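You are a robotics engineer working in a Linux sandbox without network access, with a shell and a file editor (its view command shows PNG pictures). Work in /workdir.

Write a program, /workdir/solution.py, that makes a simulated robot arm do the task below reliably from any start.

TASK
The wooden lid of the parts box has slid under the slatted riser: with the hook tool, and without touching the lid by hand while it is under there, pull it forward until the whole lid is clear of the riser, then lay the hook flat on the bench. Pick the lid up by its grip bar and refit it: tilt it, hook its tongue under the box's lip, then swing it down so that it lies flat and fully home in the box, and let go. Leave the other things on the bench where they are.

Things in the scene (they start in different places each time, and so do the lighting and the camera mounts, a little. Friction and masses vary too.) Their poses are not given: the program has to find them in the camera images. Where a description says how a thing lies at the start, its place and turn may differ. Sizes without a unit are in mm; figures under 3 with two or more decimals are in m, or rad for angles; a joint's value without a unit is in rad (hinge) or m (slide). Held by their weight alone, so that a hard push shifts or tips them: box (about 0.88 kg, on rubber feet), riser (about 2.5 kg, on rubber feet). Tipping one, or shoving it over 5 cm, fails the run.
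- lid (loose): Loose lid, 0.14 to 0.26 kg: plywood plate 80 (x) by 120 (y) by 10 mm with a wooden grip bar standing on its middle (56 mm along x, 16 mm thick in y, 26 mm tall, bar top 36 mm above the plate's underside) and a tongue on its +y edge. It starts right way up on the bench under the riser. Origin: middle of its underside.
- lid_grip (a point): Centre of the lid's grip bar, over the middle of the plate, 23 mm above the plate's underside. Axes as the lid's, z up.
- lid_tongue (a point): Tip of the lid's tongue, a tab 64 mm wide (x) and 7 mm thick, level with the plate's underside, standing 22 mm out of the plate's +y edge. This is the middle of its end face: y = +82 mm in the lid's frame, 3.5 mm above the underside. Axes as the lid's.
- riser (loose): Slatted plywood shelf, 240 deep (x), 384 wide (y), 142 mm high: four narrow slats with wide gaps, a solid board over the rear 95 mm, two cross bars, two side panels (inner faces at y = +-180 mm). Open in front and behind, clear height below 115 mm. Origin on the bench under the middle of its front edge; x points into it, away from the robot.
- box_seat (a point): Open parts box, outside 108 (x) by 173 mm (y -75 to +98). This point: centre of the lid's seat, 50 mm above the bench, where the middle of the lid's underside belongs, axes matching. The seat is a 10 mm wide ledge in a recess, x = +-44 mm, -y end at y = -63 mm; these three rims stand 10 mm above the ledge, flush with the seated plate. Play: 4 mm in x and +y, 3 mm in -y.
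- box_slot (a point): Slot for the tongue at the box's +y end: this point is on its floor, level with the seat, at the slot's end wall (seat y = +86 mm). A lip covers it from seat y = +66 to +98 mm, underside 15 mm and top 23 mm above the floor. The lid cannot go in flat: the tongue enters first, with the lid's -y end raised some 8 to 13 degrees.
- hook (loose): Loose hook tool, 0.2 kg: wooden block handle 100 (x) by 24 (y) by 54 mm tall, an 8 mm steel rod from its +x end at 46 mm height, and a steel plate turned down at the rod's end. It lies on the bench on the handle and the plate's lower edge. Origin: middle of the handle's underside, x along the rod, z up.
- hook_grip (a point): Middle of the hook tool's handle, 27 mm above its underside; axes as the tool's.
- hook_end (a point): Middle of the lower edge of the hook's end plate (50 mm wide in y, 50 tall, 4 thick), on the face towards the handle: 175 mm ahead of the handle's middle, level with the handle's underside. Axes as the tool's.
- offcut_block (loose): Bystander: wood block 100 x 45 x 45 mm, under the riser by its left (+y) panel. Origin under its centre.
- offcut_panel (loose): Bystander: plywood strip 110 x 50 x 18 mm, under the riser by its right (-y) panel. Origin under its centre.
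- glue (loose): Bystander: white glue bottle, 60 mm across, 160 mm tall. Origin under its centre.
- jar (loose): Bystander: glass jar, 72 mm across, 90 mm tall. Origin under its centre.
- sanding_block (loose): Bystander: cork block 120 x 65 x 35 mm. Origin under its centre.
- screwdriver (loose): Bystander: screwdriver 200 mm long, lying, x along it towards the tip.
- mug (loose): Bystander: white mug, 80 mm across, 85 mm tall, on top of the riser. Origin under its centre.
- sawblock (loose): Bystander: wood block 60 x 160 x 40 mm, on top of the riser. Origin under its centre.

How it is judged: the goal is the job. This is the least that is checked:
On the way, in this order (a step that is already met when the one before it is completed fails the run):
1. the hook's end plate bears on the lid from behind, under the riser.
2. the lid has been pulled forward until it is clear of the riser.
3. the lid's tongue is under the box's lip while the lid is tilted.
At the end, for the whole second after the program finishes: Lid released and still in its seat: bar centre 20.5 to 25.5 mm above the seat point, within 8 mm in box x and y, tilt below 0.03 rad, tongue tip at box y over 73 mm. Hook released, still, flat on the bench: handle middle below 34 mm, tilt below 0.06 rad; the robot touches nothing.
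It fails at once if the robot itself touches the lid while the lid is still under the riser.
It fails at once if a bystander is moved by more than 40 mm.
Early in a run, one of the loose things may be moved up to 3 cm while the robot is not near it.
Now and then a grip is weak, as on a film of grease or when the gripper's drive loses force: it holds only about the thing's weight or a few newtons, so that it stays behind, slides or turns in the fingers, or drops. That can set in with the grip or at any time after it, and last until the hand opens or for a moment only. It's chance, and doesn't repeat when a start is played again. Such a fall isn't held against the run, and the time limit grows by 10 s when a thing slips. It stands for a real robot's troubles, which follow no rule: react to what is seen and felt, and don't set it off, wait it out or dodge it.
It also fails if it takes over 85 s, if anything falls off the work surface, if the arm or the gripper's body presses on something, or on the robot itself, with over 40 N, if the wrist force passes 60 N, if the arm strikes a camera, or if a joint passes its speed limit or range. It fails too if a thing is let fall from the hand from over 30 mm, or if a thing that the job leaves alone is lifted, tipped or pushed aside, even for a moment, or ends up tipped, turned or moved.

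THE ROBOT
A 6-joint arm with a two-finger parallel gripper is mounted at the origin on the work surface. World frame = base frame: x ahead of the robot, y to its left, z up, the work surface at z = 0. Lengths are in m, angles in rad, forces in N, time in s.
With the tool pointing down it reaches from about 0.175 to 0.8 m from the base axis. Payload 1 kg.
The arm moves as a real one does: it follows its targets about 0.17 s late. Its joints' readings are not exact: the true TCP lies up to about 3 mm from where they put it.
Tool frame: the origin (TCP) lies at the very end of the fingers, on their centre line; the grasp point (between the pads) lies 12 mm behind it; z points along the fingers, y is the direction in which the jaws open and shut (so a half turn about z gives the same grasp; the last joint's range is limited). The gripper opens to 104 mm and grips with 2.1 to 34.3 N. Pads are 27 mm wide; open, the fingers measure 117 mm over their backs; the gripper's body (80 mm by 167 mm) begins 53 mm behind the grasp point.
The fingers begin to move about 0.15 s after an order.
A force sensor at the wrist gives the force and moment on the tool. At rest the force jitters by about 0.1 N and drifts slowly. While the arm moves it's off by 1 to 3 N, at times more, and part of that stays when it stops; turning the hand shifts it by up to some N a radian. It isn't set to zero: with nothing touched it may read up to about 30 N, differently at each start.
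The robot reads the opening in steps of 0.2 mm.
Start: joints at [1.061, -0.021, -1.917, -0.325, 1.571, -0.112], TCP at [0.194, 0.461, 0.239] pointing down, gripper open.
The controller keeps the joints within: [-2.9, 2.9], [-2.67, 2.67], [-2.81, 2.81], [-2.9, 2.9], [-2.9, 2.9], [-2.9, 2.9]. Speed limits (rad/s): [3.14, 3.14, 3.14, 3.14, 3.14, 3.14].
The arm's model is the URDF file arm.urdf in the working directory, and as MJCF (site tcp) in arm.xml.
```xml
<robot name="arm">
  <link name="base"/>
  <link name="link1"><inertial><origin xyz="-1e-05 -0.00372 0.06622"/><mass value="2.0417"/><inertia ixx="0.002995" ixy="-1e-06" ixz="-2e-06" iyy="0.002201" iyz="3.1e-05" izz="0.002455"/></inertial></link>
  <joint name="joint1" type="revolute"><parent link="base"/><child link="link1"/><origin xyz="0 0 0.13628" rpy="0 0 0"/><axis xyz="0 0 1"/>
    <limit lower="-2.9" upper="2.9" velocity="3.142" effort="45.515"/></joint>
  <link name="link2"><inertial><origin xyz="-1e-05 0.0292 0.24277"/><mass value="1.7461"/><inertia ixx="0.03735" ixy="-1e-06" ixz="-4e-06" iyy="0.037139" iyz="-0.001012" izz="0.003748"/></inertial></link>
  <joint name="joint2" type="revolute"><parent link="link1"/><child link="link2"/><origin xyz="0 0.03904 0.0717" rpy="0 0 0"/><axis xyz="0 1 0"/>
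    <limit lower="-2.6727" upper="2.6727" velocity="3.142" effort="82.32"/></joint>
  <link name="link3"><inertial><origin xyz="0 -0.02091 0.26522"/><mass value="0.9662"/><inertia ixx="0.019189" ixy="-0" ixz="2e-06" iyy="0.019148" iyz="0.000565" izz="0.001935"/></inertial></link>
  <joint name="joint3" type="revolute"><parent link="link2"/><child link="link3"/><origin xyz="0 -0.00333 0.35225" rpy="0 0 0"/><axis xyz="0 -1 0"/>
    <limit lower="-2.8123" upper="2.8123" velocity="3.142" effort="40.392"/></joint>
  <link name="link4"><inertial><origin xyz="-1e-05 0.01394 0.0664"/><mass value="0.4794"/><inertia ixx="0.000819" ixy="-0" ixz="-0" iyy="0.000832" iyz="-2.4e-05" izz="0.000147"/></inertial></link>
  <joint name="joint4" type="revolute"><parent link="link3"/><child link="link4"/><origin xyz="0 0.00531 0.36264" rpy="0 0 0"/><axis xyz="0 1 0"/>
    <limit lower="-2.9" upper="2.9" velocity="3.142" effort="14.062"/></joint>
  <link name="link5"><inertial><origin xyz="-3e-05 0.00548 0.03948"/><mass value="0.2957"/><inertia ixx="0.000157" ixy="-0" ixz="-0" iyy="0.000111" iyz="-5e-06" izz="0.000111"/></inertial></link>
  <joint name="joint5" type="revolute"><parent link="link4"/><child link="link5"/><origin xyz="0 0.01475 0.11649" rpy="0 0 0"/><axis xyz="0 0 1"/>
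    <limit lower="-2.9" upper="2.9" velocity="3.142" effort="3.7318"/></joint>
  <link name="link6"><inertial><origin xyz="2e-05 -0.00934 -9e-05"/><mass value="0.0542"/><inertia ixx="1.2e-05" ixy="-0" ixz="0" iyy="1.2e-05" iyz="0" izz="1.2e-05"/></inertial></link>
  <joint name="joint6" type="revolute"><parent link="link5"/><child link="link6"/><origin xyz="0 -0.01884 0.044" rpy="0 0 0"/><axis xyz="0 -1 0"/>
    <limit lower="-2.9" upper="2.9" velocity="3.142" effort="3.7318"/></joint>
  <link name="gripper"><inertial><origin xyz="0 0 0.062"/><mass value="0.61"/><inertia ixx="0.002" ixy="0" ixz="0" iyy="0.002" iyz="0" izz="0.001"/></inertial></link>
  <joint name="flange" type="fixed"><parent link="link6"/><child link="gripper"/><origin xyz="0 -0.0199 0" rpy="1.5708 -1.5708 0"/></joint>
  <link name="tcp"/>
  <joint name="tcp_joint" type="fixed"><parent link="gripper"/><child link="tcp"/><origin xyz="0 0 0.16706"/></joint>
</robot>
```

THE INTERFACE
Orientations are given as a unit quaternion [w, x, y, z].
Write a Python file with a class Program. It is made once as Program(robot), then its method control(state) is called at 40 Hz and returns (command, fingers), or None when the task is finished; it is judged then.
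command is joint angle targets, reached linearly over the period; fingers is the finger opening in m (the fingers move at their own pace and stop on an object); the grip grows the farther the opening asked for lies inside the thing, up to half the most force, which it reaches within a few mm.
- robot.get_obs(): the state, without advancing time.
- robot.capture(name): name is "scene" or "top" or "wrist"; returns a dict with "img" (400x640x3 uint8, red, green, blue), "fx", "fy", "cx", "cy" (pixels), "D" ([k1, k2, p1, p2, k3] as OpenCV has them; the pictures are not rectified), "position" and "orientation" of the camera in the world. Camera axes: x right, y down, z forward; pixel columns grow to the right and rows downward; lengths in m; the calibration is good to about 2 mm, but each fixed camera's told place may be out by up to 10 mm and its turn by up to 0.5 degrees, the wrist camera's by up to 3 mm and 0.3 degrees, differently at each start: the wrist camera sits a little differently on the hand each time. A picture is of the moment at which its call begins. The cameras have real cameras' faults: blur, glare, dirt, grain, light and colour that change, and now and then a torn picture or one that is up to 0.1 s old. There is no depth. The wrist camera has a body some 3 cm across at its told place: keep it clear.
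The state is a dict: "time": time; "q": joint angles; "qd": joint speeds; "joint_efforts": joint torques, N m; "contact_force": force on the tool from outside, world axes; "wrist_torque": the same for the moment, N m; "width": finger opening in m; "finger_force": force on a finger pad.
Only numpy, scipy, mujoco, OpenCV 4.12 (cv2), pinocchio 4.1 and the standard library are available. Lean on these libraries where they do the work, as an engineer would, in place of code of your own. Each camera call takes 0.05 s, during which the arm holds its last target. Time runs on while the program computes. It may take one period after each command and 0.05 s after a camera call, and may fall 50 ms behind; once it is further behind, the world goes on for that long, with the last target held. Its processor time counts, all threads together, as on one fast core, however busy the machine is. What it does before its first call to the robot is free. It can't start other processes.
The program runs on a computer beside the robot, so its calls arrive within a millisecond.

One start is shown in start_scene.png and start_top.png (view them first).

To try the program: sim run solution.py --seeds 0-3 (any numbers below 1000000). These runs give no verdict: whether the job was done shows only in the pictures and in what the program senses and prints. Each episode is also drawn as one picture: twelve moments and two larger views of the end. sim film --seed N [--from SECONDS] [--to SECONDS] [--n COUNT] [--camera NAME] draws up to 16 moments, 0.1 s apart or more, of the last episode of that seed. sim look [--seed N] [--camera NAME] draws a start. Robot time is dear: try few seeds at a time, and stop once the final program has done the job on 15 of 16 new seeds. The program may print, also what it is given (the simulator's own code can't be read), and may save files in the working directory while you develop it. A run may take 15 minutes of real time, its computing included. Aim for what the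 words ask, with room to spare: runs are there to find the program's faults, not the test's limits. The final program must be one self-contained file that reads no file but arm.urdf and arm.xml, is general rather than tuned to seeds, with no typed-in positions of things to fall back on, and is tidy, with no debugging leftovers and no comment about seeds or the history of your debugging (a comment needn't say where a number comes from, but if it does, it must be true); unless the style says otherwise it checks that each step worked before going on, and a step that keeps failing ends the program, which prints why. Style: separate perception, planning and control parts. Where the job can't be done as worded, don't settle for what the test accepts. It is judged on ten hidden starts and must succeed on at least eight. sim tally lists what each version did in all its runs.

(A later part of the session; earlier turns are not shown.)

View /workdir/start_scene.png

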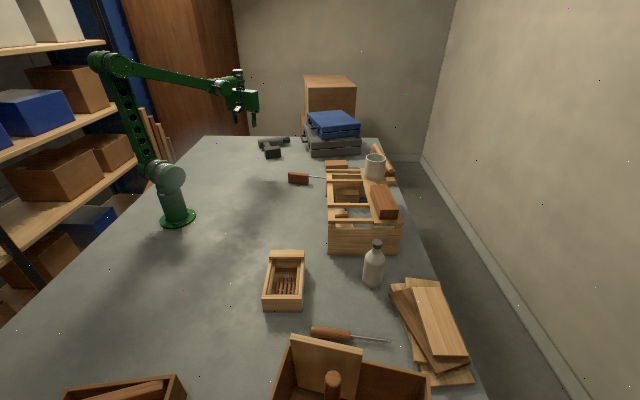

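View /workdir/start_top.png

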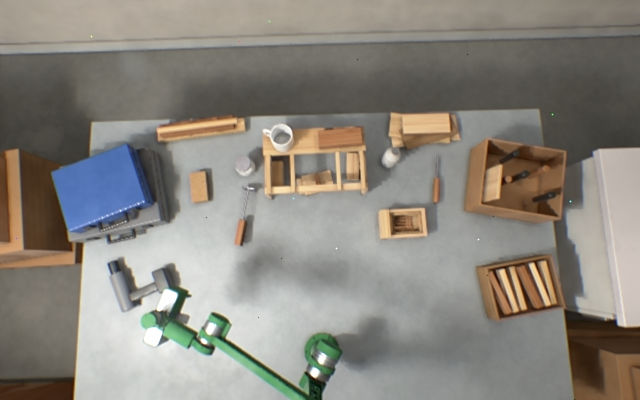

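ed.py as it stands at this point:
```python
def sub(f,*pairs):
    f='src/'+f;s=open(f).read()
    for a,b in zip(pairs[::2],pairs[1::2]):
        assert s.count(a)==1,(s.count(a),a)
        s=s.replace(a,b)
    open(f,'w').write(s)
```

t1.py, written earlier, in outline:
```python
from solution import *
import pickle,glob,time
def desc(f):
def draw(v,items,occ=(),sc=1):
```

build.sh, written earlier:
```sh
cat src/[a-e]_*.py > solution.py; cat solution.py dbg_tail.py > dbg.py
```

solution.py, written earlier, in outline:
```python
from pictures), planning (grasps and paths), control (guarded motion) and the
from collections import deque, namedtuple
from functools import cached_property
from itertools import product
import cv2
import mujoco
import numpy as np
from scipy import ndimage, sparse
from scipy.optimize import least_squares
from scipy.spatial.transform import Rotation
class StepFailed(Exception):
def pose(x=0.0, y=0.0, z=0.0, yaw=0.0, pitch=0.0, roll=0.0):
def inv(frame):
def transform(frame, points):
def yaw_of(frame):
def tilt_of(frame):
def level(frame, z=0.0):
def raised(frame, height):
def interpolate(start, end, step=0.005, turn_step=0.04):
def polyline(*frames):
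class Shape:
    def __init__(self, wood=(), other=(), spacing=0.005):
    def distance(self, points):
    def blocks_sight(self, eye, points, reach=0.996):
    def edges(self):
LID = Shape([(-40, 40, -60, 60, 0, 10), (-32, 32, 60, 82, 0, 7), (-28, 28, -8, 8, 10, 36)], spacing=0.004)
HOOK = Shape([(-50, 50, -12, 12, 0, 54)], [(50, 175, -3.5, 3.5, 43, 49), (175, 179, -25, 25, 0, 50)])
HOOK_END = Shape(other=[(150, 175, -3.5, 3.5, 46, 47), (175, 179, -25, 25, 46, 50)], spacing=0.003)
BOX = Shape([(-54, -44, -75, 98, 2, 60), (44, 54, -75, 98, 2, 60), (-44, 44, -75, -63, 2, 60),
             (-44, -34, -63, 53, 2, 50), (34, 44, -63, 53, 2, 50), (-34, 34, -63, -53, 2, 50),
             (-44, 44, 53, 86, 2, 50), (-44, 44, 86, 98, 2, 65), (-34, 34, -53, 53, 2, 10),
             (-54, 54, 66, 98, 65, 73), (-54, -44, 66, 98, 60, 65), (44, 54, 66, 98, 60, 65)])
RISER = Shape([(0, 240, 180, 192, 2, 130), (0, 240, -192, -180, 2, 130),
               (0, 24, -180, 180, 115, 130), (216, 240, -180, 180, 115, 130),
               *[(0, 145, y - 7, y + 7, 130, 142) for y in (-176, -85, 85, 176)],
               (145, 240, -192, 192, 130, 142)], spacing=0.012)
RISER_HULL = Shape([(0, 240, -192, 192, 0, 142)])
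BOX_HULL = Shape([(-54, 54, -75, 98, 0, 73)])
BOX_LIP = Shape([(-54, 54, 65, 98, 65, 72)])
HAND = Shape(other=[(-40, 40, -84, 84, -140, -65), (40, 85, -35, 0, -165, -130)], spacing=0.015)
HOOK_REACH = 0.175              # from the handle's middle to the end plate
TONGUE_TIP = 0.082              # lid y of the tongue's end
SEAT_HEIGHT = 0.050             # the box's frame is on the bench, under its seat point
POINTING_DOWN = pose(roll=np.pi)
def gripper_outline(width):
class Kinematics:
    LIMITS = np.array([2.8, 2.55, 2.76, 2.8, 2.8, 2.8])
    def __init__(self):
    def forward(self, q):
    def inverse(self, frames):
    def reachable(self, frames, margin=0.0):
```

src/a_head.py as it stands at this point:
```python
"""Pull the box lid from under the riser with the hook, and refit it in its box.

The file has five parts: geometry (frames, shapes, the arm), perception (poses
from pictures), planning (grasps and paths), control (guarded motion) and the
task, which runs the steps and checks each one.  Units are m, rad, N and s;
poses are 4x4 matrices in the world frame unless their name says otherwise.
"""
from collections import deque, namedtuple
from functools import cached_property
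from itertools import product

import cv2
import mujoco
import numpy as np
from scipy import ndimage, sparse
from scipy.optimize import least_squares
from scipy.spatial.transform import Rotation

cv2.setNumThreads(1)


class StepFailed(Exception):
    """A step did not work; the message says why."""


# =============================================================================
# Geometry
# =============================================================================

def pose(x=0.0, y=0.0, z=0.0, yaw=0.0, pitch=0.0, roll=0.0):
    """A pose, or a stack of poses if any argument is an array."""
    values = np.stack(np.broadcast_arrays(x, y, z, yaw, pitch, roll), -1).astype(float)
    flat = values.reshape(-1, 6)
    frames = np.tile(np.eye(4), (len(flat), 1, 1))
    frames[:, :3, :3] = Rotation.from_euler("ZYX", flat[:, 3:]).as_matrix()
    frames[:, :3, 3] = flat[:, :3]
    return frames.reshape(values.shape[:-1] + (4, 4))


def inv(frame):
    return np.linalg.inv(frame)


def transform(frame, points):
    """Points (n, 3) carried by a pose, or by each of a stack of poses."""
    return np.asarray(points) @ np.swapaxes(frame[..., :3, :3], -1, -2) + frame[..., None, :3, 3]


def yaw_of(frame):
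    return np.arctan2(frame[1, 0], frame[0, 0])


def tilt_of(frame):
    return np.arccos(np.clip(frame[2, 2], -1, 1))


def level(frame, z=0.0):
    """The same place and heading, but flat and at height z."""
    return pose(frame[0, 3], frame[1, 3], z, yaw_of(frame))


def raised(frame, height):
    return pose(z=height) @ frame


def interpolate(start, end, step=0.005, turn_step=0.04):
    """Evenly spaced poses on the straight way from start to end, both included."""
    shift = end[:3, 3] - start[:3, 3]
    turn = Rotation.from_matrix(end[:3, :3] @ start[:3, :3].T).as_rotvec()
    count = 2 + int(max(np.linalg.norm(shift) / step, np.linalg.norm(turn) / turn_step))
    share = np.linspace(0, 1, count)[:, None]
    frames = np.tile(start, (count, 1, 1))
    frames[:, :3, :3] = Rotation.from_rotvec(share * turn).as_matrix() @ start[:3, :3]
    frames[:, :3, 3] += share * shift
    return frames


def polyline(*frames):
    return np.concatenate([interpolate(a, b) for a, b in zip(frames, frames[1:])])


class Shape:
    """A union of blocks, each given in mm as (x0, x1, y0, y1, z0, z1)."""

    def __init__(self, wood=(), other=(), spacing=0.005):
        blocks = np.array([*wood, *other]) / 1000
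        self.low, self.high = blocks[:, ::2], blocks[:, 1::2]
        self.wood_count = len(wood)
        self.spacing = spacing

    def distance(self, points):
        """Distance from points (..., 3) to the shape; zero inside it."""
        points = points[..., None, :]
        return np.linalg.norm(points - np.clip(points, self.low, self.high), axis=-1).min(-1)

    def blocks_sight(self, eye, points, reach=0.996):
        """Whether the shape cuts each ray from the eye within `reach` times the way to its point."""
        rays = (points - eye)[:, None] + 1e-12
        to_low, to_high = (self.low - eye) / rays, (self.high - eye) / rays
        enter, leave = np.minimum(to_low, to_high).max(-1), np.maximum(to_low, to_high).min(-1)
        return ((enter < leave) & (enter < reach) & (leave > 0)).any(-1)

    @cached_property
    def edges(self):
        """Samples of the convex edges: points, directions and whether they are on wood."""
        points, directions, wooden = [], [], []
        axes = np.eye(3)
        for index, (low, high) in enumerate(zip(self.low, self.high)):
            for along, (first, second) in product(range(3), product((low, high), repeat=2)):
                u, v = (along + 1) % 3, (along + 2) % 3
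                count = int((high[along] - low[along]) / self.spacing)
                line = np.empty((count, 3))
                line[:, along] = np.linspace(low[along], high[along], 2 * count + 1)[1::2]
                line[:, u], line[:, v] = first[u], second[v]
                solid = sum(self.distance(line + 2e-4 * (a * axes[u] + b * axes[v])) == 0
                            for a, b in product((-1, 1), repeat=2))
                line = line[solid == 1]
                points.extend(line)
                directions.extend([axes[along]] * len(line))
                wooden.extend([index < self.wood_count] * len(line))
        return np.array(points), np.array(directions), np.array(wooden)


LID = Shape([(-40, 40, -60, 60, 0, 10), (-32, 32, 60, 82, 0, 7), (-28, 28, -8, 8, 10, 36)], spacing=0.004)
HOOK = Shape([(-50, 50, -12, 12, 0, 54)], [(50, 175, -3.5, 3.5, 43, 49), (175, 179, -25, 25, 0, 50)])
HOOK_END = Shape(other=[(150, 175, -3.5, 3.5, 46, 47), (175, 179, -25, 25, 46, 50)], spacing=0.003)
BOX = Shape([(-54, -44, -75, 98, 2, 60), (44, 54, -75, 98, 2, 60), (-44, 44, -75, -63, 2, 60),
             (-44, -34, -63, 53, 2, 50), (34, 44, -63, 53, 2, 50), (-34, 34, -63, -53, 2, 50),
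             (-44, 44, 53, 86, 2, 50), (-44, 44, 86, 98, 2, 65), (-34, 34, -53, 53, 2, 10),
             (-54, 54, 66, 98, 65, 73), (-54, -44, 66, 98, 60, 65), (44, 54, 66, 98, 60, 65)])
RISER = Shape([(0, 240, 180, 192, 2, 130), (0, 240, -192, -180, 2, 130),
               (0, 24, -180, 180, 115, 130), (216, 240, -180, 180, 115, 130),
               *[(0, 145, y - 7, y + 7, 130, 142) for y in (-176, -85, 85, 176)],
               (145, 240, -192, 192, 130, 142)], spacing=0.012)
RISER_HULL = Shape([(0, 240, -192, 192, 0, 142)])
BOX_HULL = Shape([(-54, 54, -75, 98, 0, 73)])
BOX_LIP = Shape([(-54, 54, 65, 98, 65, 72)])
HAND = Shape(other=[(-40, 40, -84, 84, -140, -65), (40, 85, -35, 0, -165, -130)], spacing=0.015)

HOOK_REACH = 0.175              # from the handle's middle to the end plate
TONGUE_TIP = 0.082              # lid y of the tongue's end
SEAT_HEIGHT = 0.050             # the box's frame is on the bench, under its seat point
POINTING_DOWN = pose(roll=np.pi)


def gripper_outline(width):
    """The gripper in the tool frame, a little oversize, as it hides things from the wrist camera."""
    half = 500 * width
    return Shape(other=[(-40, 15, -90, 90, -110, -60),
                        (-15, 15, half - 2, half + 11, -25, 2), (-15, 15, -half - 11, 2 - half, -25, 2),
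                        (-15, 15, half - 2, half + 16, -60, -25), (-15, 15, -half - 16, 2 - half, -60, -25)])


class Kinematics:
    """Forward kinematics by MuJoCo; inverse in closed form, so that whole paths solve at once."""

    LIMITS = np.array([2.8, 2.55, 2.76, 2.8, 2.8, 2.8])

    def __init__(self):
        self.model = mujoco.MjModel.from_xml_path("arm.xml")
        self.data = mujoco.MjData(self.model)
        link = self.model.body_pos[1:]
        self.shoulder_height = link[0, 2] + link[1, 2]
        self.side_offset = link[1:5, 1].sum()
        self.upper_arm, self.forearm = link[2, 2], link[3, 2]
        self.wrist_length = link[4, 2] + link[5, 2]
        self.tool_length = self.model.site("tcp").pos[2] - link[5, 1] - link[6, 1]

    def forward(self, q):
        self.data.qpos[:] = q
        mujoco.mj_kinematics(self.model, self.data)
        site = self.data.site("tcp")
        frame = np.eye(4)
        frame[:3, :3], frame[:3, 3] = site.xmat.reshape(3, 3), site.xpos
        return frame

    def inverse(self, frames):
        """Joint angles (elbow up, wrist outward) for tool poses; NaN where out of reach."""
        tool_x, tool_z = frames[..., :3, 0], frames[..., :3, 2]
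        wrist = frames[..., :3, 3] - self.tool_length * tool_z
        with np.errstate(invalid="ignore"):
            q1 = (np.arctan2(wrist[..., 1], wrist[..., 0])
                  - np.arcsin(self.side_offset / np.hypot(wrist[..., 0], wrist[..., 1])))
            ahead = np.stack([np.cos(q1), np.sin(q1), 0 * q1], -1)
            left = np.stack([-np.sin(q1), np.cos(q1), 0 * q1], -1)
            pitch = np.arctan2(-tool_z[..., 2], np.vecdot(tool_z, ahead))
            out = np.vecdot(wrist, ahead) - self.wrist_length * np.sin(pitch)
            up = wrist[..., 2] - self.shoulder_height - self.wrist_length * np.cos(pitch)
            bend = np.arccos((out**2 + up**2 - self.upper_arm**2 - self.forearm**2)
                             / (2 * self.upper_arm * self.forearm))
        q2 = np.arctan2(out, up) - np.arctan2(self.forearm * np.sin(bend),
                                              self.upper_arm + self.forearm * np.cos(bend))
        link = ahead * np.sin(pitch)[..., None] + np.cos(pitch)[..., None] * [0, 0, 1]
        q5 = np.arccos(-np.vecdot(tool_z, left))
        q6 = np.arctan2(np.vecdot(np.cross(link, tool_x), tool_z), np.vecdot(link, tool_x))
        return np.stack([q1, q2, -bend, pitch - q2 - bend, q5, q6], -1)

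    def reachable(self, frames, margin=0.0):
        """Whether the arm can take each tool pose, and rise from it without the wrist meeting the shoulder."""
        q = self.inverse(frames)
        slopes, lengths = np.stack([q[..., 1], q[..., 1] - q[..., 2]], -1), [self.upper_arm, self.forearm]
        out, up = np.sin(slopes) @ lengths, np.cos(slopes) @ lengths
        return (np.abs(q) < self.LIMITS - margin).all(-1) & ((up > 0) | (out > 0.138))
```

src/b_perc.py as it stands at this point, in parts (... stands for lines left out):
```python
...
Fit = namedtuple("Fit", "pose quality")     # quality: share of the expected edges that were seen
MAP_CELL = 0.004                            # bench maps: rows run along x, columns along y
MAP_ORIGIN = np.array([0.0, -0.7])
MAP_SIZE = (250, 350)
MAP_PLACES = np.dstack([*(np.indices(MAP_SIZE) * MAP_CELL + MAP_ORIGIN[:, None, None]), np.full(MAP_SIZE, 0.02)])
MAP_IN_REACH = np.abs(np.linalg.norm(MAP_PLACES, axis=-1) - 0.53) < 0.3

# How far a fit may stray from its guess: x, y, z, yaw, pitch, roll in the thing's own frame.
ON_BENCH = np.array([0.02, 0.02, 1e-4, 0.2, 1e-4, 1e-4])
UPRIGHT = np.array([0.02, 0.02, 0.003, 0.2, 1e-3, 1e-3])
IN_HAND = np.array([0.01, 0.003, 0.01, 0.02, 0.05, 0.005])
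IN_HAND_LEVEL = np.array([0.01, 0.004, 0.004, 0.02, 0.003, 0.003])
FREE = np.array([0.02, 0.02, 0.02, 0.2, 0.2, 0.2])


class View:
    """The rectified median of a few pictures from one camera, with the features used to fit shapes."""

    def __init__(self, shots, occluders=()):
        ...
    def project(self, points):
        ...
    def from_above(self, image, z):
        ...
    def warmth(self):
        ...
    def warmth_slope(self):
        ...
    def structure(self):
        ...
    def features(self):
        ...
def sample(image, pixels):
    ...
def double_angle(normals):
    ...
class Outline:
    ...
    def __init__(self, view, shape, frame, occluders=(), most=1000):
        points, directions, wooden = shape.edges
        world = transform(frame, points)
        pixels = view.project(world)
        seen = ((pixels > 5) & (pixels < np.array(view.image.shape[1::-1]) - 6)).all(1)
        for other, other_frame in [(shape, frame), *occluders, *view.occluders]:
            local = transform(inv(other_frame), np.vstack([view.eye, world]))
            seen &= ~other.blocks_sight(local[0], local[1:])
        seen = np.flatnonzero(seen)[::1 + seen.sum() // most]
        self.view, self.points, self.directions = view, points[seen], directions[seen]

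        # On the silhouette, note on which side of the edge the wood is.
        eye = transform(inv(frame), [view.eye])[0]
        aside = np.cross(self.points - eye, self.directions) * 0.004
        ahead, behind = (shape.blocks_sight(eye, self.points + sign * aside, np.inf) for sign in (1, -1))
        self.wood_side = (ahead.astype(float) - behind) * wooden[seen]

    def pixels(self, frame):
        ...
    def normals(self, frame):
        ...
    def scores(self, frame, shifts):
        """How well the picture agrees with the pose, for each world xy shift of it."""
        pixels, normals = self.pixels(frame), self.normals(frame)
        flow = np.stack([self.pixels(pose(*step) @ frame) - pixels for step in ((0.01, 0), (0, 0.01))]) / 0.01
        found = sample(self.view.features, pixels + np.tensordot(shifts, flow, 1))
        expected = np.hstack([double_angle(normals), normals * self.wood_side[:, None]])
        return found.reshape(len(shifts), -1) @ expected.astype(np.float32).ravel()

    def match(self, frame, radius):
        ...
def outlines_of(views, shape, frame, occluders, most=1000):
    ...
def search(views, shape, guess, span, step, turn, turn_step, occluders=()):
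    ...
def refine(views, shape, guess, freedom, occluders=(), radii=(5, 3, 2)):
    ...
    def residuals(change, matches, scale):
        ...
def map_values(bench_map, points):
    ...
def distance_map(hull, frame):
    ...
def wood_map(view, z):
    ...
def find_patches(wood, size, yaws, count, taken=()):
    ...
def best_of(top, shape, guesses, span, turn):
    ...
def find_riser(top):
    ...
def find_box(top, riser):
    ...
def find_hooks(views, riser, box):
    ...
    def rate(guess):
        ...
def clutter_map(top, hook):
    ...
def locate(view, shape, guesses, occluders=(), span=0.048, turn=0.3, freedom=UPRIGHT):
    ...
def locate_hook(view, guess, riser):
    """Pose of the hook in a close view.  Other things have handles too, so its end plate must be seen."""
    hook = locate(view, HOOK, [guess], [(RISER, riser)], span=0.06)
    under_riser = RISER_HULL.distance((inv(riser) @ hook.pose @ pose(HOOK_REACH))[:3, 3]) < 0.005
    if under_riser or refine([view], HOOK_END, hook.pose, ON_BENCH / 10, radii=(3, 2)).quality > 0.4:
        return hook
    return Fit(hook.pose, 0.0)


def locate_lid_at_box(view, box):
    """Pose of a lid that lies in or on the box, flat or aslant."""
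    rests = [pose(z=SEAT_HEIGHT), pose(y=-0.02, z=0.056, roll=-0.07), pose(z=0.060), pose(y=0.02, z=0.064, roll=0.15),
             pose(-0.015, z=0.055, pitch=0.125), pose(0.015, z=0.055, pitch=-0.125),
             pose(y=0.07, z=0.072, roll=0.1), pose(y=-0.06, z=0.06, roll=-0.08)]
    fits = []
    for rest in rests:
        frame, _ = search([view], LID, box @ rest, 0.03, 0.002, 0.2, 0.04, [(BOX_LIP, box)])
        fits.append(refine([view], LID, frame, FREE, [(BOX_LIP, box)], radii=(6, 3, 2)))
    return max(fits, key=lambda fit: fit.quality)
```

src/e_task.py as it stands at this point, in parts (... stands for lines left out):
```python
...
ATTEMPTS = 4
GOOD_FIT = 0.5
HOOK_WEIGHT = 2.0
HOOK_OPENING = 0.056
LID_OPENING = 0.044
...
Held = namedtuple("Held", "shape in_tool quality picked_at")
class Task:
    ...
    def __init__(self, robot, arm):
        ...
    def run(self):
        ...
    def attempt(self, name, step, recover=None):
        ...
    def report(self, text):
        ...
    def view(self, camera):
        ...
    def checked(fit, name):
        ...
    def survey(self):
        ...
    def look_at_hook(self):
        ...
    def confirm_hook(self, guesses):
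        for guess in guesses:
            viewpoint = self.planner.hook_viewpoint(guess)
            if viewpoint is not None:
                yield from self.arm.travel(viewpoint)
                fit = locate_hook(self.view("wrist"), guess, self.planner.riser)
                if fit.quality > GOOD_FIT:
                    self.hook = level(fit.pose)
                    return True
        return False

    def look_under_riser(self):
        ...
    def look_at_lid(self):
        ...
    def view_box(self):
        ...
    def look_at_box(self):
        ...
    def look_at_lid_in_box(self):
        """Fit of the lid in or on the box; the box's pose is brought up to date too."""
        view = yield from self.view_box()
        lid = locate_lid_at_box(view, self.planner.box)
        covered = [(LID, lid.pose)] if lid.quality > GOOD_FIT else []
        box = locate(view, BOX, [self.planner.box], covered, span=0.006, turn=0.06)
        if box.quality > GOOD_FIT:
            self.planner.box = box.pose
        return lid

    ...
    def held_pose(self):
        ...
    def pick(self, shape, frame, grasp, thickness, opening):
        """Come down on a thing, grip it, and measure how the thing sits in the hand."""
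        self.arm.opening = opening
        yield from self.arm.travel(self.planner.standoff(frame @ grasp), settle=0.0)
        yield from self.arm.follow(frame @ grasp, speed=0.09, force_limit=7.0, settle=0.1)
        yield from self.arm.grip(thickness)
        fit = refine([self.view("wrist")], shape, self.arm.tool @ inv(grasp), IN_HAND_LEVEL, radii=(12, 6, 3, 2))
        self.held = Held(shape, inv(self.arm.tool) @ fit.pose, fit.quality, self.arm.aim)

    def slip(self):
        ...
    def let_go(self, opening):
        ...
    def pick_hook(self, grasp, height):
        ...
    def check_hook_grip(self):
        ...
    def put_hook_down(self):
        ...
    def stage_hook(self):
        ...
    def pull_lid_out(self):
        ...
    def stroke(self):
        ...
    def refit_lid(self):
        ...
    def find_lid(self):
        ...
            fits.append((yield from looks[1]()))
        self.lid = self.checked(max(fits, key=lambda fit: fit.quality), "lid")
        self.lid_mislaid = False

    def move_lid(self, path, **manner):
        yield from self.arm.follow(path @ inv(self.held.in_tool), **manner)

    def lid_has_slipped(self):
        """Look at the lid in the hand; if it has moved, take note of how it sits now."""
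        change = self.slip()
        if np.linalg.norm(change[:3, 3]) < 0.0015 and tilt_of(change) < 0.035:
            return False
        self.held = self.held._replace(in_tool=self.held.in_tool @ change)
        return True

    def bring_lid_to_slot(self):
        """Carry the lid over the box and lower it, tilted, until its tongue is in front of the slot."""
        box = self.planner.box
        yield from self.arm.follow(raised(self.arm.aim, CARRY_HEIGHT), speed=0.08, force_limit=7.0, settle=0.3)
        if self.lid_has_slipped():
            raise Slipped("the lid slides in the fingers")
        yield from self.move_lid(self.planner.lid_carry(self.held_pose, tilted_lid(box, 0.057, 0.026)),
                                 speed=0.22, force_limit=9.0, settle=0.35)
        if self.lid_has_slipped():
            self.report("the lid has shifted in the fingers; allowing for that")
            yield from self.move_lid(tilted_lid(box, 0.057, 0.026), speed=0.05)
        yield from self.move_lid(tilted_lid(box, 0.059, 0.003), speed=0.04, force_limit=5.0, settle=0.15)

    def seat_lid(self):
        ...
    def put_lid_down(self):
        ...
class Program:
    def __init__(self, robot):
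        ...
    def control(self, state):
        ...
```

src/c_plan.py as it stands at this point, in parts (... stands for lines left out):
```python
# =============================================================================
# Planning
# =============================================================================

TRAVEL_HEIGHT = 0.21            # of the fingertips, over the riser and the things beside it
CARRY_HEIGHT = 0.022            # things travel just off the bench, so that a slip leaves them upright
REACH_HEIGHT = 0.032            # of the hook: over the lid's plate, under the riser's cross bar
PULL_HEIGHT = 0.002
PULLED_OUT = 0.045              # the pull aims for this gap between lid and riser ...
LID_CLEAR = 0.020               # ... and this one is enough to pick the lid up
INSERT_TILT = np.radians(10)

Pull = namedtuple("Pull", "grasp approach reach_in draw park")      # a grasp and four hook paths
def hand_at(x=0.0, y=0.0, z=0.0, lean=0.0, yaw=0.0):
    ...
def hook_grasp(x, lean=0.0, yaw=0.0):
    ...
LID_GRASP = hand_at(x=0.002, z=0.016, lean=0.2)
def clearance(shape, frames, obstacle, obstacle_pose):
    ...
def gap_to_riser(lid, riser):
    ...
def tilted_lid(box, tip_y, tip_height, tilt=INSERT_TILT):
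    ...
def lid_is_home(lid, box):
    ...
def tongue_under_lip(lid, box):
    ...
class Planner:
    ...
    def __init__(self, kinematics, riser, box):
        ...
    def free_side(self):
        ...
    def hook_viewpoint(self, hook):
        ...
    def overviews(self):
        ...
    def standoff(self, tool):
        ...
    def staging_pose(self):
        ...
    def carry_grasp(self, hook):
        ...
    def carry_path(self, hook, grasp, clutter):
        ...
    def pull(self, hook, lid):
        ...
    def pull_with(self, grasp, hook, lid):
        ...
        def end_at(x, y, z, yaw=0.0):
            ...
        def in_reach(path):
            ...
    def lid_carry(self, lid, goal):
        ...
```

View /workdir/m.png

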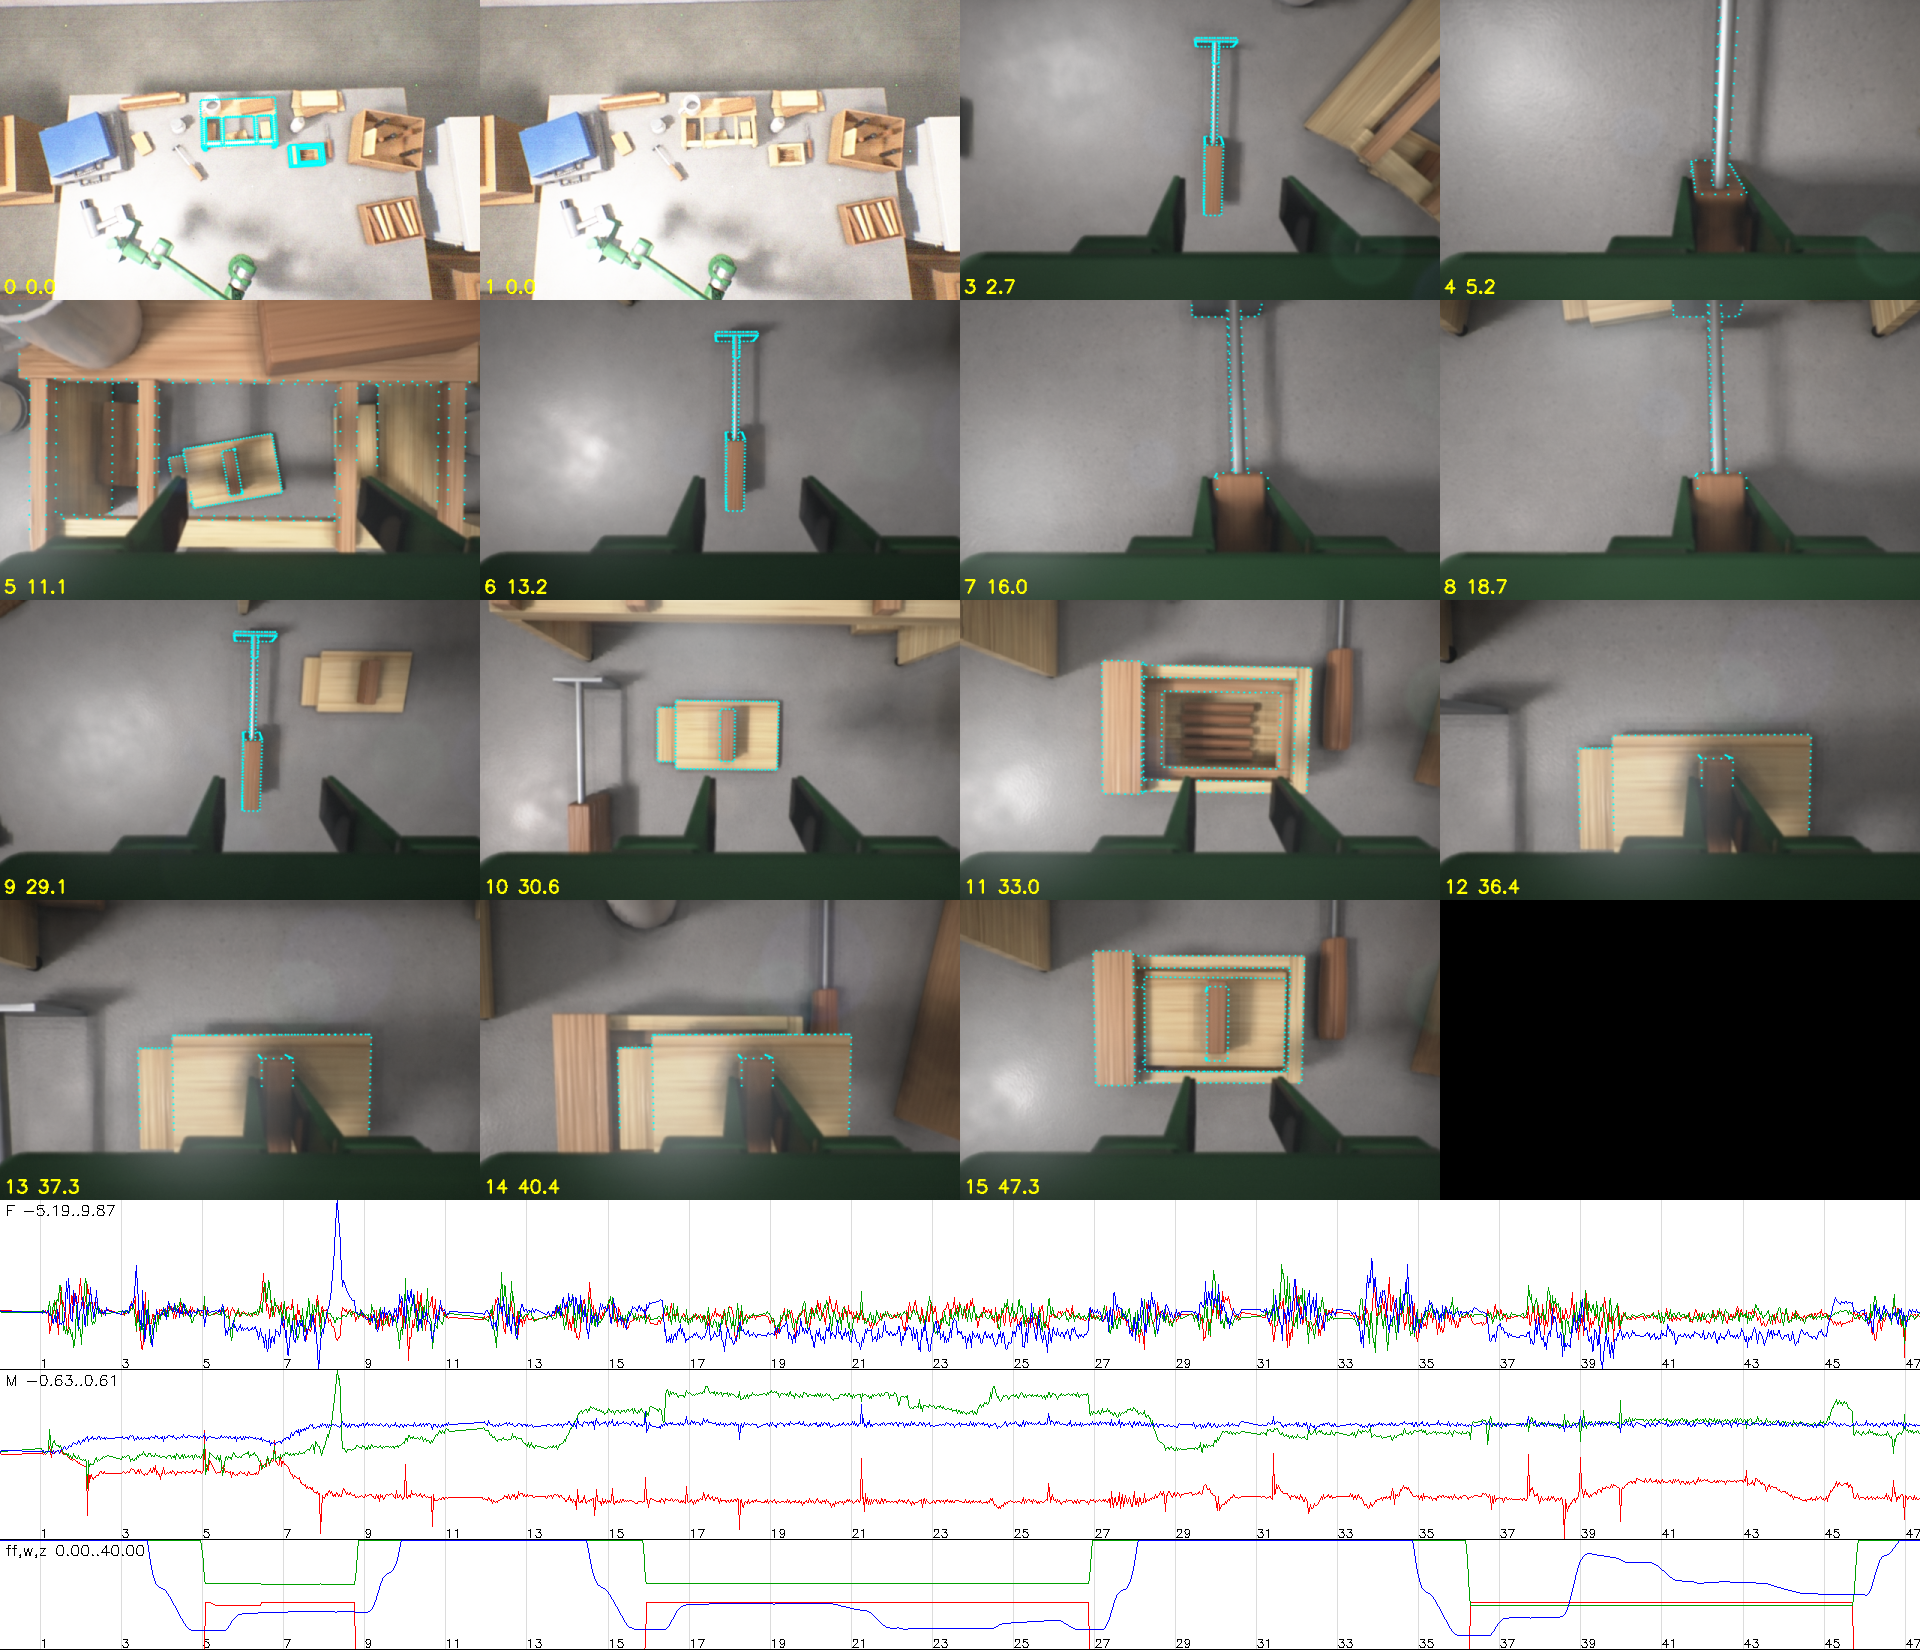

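```bash
cd /workdir; python - <<'E'
from ed import sub
sub('a_head.py','''    """A union of blocks, each given in mm as (x0, x1, y0, y1, z0, z1)."""

    def __init__(self, wood=(), other=(), spacing=0.005):
        blocks = np.array([*wood, *other]) / 1000
''','''    """A union of blocks, each given in mm as (x0, x1, y0, y1, z0, z1).

    The `warm` blocks are expected to look redder than what is behind them.
    """

    def __init__(self, warm=(), other=(), spacing=0.005):
        blocks = np.array([*warm, *other]) / 1000
''','self.wood_count = len(wood)','self.warm_count = len(warm)',
'''reach=0.996):
        """Whether the shape cuts each ray from the eye within `reach` times the way to its point."""''','''reach=0.996):
        """Which blocks cut each ray from the eye within `reach` times the way to its point."""''',
'return ((enter < leave) & (enter < reach) & (leave > 0)).any(-1)','return (enter < leave) & (enter < reach) & (leave > 0)','def blocks_sight','def cuts',
'whether they are on wood','whether they are on a warm block','points, directions, wooden = [], [], []','points, directions, warm = [], [], []','wooden.extend([index < self.wood_count]','warm.extend([index < self.warm_count]','np.array(wooden)','np.array(warm)',
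'''LID = Shape([(-40, 40, -60, 60, 0, 10), (-32, 32, 60, 82, 0, 7), (-28, 28, -8, 8, 10, 36)], spacing=0.004)
''','''LID_PLATE, LID_BAR = [(-40, 40, -60, 60, 0, 10), (-32, 32, 60, 82, 0, 7)], [(-28, 28, -8, 8, 10, 36)]
LID = Shape(LID_PLATE + LID_BAR, spacing=0.004)
LID_ON_WOOD = Shape(LID_BAR, LID_PLATE, spacing=0.004)
LID_OVERSIZE = Shape(other=np.add(LID_PLATE + LID_BAR, (-1, 1, -1, 1, 0, 1)))
''')
sub('b_perc.py','points, directions, wooden = shape.edges','points, directions, warm = shape.edges','~other.blocks_sight(local[0], local[1:])','~other.cuts(local[0], local[1:]).any(1)',
'# On the silhouette, note on which side of the edge the wood is.','# On the silhouette of the warm blocks, note on which side of the edge they are.',
'(shape.blocks_sight(eye, self.points + sign * aside, np.inf) for sign in (1, -1))','(shape.cuts(eye, self.points + sign * aside, np.inf)[:, :shape.warm_count].any(1)\n                         for sign in (1, -1))',
'self.wood_side = (ahead.astype(float) - behind) * wooden[seen]','self.warm_side = (ahead.astype(float) - behind) * warm[seen]','self.wood_side[:, None]','self.warm_side[:, None]',
'''    if under_riser or refine([view], HOOK_END, hook.pose, ON_BENCH / 10, radii=(3, 2)).quality > 0.4:
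        return hook
    return Fit(hook.pose, 0.0)
''','''    end = refine([view], HOOK_END, hook.pose, ON_BENCH / 10, radii=(3, 2))
    return level(hook.pose) if hook.quality > 0.35 and (under_riser or end.quality > 0.35) else None
''','Pose of the hook in a close view.  Other things have handles too, so its end plate must be seen.','Pose of the hook in a close view, or None.  Other things have handles too, so its plate must be seen.',
'FREE = np.array([0.02, 0.02, 0.02, 0.2, 0.2, 0.2])','AT_REST = np.array([0.003, 0.003, 0.0015, 0.03, 0.01, 0.01])')
s=open('src/b_perc.py').read()
s=s[:s.index('def locate_lid_at_box')]+'''def evidence(view, shape, frame, occluders):
    """Sum over a shape's visible edge samples: positive where the picture has that edge, negative where not."""
    outline = Outline(view, shape, frame, occluders)
    return outline.scores(frame, np.zeros((1, 2)))[0] - 0.25 * len(outline.points) if len(outline.points) else 0.0


def locate_lid_at_box(view, box):
    """Fit of a lid that lies in or on the box, and whether it lies flat in the seat.

    Each way in which the lid can come to rest is fitted; the one that best explains
    the edges of the lid and of the uncovered parts of the box wins.
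    """
    rests = [(pose(z=SEAT_HEIGHT), 0.004),                              # home
             (pose(y=-0.017, z=0.056, roll=-0.075), 0.014),             # on the end rim
             (pose(y=-0.05, z=0.058, roll=-0.1), 0.02),
             (pose(y=0.02, z=0.064, roll=0.2), 0.024),                  # on the lip
             (pose(y=0.065, z=0.073), 0.024)]
    for side in (-1, 1):                                                # on a side rim, or on two rims
        rests += [(pose(side * 0.01, z=0.055, pitch=-side * 0.13), 0.006),
                  (pose(side * 0.022, -0.025, 0.06), 0.018)]
    found, lip = [], [(BOX_LIP, box)]
    for rest, span in rests:
        frame, _ = search([view], LID_ON_WOOD, box @ rest, span, 0.001, 10 * span, 0.02, lip)
        fit = refine([view], LID_ON_WOOD, frame, AT_REST, lip, radii=(3, 2))
        score = evidence(view, LID_ON_WOOD, fit.pose, lip) + evidence(view, BOX, box, [(LID_OVERSIZE, fit.pose)])
        found.append((score, fit))
    best = np.argmax([score for score, _ in found])
    return found[best][1], best == 0


'''
open('src/b_perc.py','w').write(s)
sub('e_task.py','''                fit = locate_hook(self.view("wrist"), guess, self.planner.riser)
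                if fit.quality > GOOD_FIT:
                    self.hook = level(fit.pose)
''','''                hook = locate_hook(self.view("wrist"), guess, self.planner.riser)
                if hook is not None:
                    self.hook = hook
''','''        lid = locate_lid_at_box(view, self.planner.box)
        covered = [(LID, lid.pose)] if lid.quality > GOOD_FIT else []
        box = locate(view, BOX, [self.planner.box], covered, span=0.006, turn=0.06)
        if box.quality > GOOD_FIT:
            self.planner.box = box.pose
        return lid
''','''        covered = [(LID_OVERSIZE, self.planner.box @ pose(z=SEAT_HEIGHT))]
        box = locate(view, BOX, [self.planner.box], covered, span=0.006, turn=0.06)
        if box.quality > 0.65:
            self.planner.box = box.pose
        return locate_lid_at_box(view, self.planner.box)
''')
sub('b_perc.py','''    best = np.argmax([score for score, _ in found])
    return found[best][1], best == 0
''','''    return max(found, key=lambda each: each[0])[1]
''',', and whether it lies flat in the seat.','.')
sub('c_plan.py','REACH_HEIGHT = 0.032','REACH_HEIGHT = 0.028')
E
sh build.sh; cat > t7.py <<'E'
from t1 import *
import solution,sys
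E=[];_e=solution.evidence
def ev(*a): r=_e(*a);E.append(r);return r
solution.evidence=ev;I=[]
for f in sorted(glob.glob('d/run_*')):
    L=pickle.load(open(f,'rb'));B=[x for x in L['fits'] if x['shape']=='BOX' and x['view']>2]
    if not B: continue
    for i in sorted({x['view'] for x in L['fits'] if any(n=='BOX_LIP' for n,_ in x['occ'])}):
        s,w,tool,cam,t=L['views'][i];v=View(s,[(gripper_outline(w),tool)]);b=B[0]['pose'];t=time.time()
        b=locate(v,BOX,[b],[(LID_OVERSIZE,b@pose(z=.05))],span=.006,turn=.06);E.clear();l=locate_lid_at_box(v,b.pose)
        print(f,i,'%.2f'%b.quality,desc(Fit(inv(b.pose)@l.pose,l.quality)),lid_is_home(l.pose,b.pose),np.reshape(E,(-1,2)).sum(1).round(),'%.2f'%(time.time()-t));I.append(draw(v,[(LID,l.pose)])[:280,140:500])
while len(I)%5:I.append(I[0]*0)
cv2.imwrite('m.png',np.vstack([np.hstack(I[k:k+5]) for k in range(0,len(I),5)]))
E
python t7.py
```

```text
d/run_28923.pkl 31 0.92 [ 0.2 -0.1 49.5] [-0.1  0.1 -0. ] q=0.95 True [265. 198. 135. 170. 115. 199. 121. 210. 154.] 1.71
d/run_28923.pkl 32 0.91 [ 0.2  0.  49.6] [-0.1  0.  -0. ] q=0.93 True [263. 205. 128. 168. 112. 199. 122. 212. 152.] 2.15
d/run_32737.pkl 14 0.89 [ 1.2 -0.8 48.9] [-0.1 -0.   0.1] q=0.81 True [250. 214. 131. 161. 104. 182. 148. 201. 134.] 1.86
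d/run_33129.pkl 15 0.90 [ 0.7  0.2 49.7] [-0.4  0.1  0.2] q=0.76 True [247. 190. 140. 157. 100. 190. 122. 189.  96.] 1.79
d/run_41284.pkl 15 0.91 [-0.   1.5 49.5] [ 0.  -0.  -0.1] q=0.90 True [252. 144. 124. 146. 101. 228. 135. 189. 111.] 1.92
d/run_41284.pkl 16 0.89 [-0.1  1.6 49.4] [-0.1 -0.  -0.1] q=0.91 True [253. 209. 126. 154. 101. 227. 133. 187. 111.] 1.66
```

```bash
cd /workdir; mkdir -p old; mv d/run_* old/; python - <<'E'
from ed import sub
sub('b_perc.py','span, 0.001, 10 * span, 0.02, lip)','span, min(span / 4, 0.002), 10 * span, 0.02, lip)','pose(side * 0.01, z','pose(side * 0.012, z')
sub('e_task.py','''        fit = refine([self.view("wrist")], shape, self.arm.tool @ inv(grasp), IN_HAND_LEVEL, radii=(12, 6, 3, 2))
''','''        fit = refine([self.view("wrist")], shape, self.arm.tool @ inv(grasp), IN_HAND_LEVEL,
                     [(BOX_LIP, self.planner.box)], radii=(9, 5, 3, 2))
''','''    def lid_has_slipped(self):
        """Look at the lid in the hand; if it has moved, take note of how it sits now."""
        change = self.slip()
        if np.linalg.norm(change[:3, 3]) < 0.0015 and tilt_of(change) < 0.035:
            return False
        self.held = self.held._replace(in_tool=self.held.in_tool @ change)
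        return True
''','''    def track_lid(self):
        """Look at the lid in the hand; if it has moved, take note of how it sits now.  Returns by how much."""
        change = self.slip()
        moved = max(np.linalg.norm(change[:3, 3]), 0.04 * tilt_of(change))
        if moved < 0.0015:
            return 0.0
        self.report(f"the lid has shifted {1000 * moved:.0f} mm in the fingers")
        self.held = self.held._replace(in_tool=self.held.in_tool @ change)
        return moved
''','''        if self.lid_has_slipped():
            raise''','''        if self.track_lid() > 0.004:
            raise''','''        if self.lid_has_slipped():
            self.report("the lid has shifted in the fingers; allowing for that")
''','''        if self.track_lid():
''')
E
sh build.sh; cat > inj_tail.py <<'E'
_fo=Arm.follow;_cur=[None,0]
def _follow(self,frames,speed,turn_speed=1.2,force_limit=12.0,settle=0.0,weigh=False):
    _cur[:]=[(speed,force_limit),self.state['time']]
    try: yield from _fo(self,frames,speed,turn_speed,force_limit,settle,weigh)
    finally: _cur[0]=None
Arm.follow=_follow
PH=dict(carry=(.2,7.),reach=(.08,6.),draw=(.08,10.),lift=(.1,12.),lidcarry=(.22,9.),lower=(.04,5.),slide=(.02,5.),swing=(.02,6.),lidlift=(.08,7.))
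_on=[0,0]
def _inj(s,st,c):
    t=st['time']
    if FAULTS and _cur[0]==PH[FAULTS[0][0]] and t>_cur[1]+FAULTS[0][1] and not _on[1]:
        f=FAULTS.pop(0);print('   INJECT',f,round(t,1));_on[:]=[t+f[2],st['width']+.002]
    if c[1]>.03:_on[:]=[0,0]
    return (c[0],_on[1]) if t<_on[0] else c
Program.inject=_inj
E
mk(){ (cat dbg.py inj_tail.py; echo "FAULTS=$2") > $1; }
mk i1.py "[('carry',.7,9),('reach',.3,.3)]"; mk i2.py "[('lidcarry',1.7,.4),('slide',.3,9)]"; mk i3.py "[('draw',.8,9),('lidcarry',1.05,.4)]"
sim run i1.py --seeds 12 & sim run i2.py --seeds 40 & sim run i3.py --seeds 39; wait
```

```text
seed 40: ran (55.38 s, 2.58 s of it while the program computed)
  peaks (forces smoothed over 0.04 s; joint_speed as a share of its limit): {'wrist_N': 5.84, 'joint_speed': 0.58}
  printed:
    [  0.0 s] finding the things
    [  0.0 s] bringing the hook to the riser
    [ 10.2 s] pulling the lid out
    [ 31.6 s] measuring the box
    [ 33.7 s] refitting the lid
       INJECT ('lidcarry', 1.7, 0.4) 39.5
    [ 40.5 s] refitting the lid failed: the fingers have closed on nothing
    [ 41.4 s] refitting the lid
    [ 46.8 s] the lid has shifted 2 mm in the fingers
       INJECT ('slide', 0.3, 9) 48.4
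    [ 53.6 s] done: the lid is home and the hook lies on the bench
    d/run_47360.pkl
seed 40 drawn, picture: /workdir/pics/film_11_40.png
1 run
seed 12: ran (61.45 s, 3.3 s of it while the program computed)
  peaks (forces smoothed over 0.04 s; joint_speed as a share of its limit): {'wrist_N': 13.61, 'joint_speed': 0.59}
  printed:
    [  0.0 s] finding the things
    [  0.0 s] bringing the hook to the riser
       INJECT ('carry', 0.7, 9) 6.5
    [  9.4 s] pulling the lid out
       INJECT ('reach', 0.3, 0.3) 22.4
    [ 23.5 s] pulling the lid out failed: it no longer hangs free in the fingers
    [ 24.9 s] pulling the lid out
    [ 44.2 s] measuring the box
    [ 46.2 s] refitting the lid
    [ 59.6 s] done: the lid is home and the hook lies on the bench
    d/run_78950.pkl
seed 12 drawn, picture: /workdir/pics/film_10_12.png
1 run
seed 39: ran (77.28 s, 3.98 s of it while the program computed)
  peaks (forces smoothed over 0.04 s; joint_speed as a share of its limit): {'wrist_N': 3.41, 'joint_speed': 0.58}
  printed:
    [  0.0 s] finding the things
    [  0.0 s] bringing the hook to the riser
    [ 11.4 s] pulling the lid out
       INJECT ('draw', 0.8, 9) 24.5
    [ 50.7 s] measuring the box
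    [ 52.8 s] refitting the lid
       INJECT ('lidcarry', 1.05, 0.4) 58.1
    [ 59.0 s] refitting the lid failed: the fingers have closed on nothing
    [ 59.9 s] refitting the lid
    [ 75.4 s] done: the lid is home and the hook lies on the bench
    d/run_62188.pkl
seed 39 drawn, picture: /workdir/pics/film_12_39.png
1 run
```

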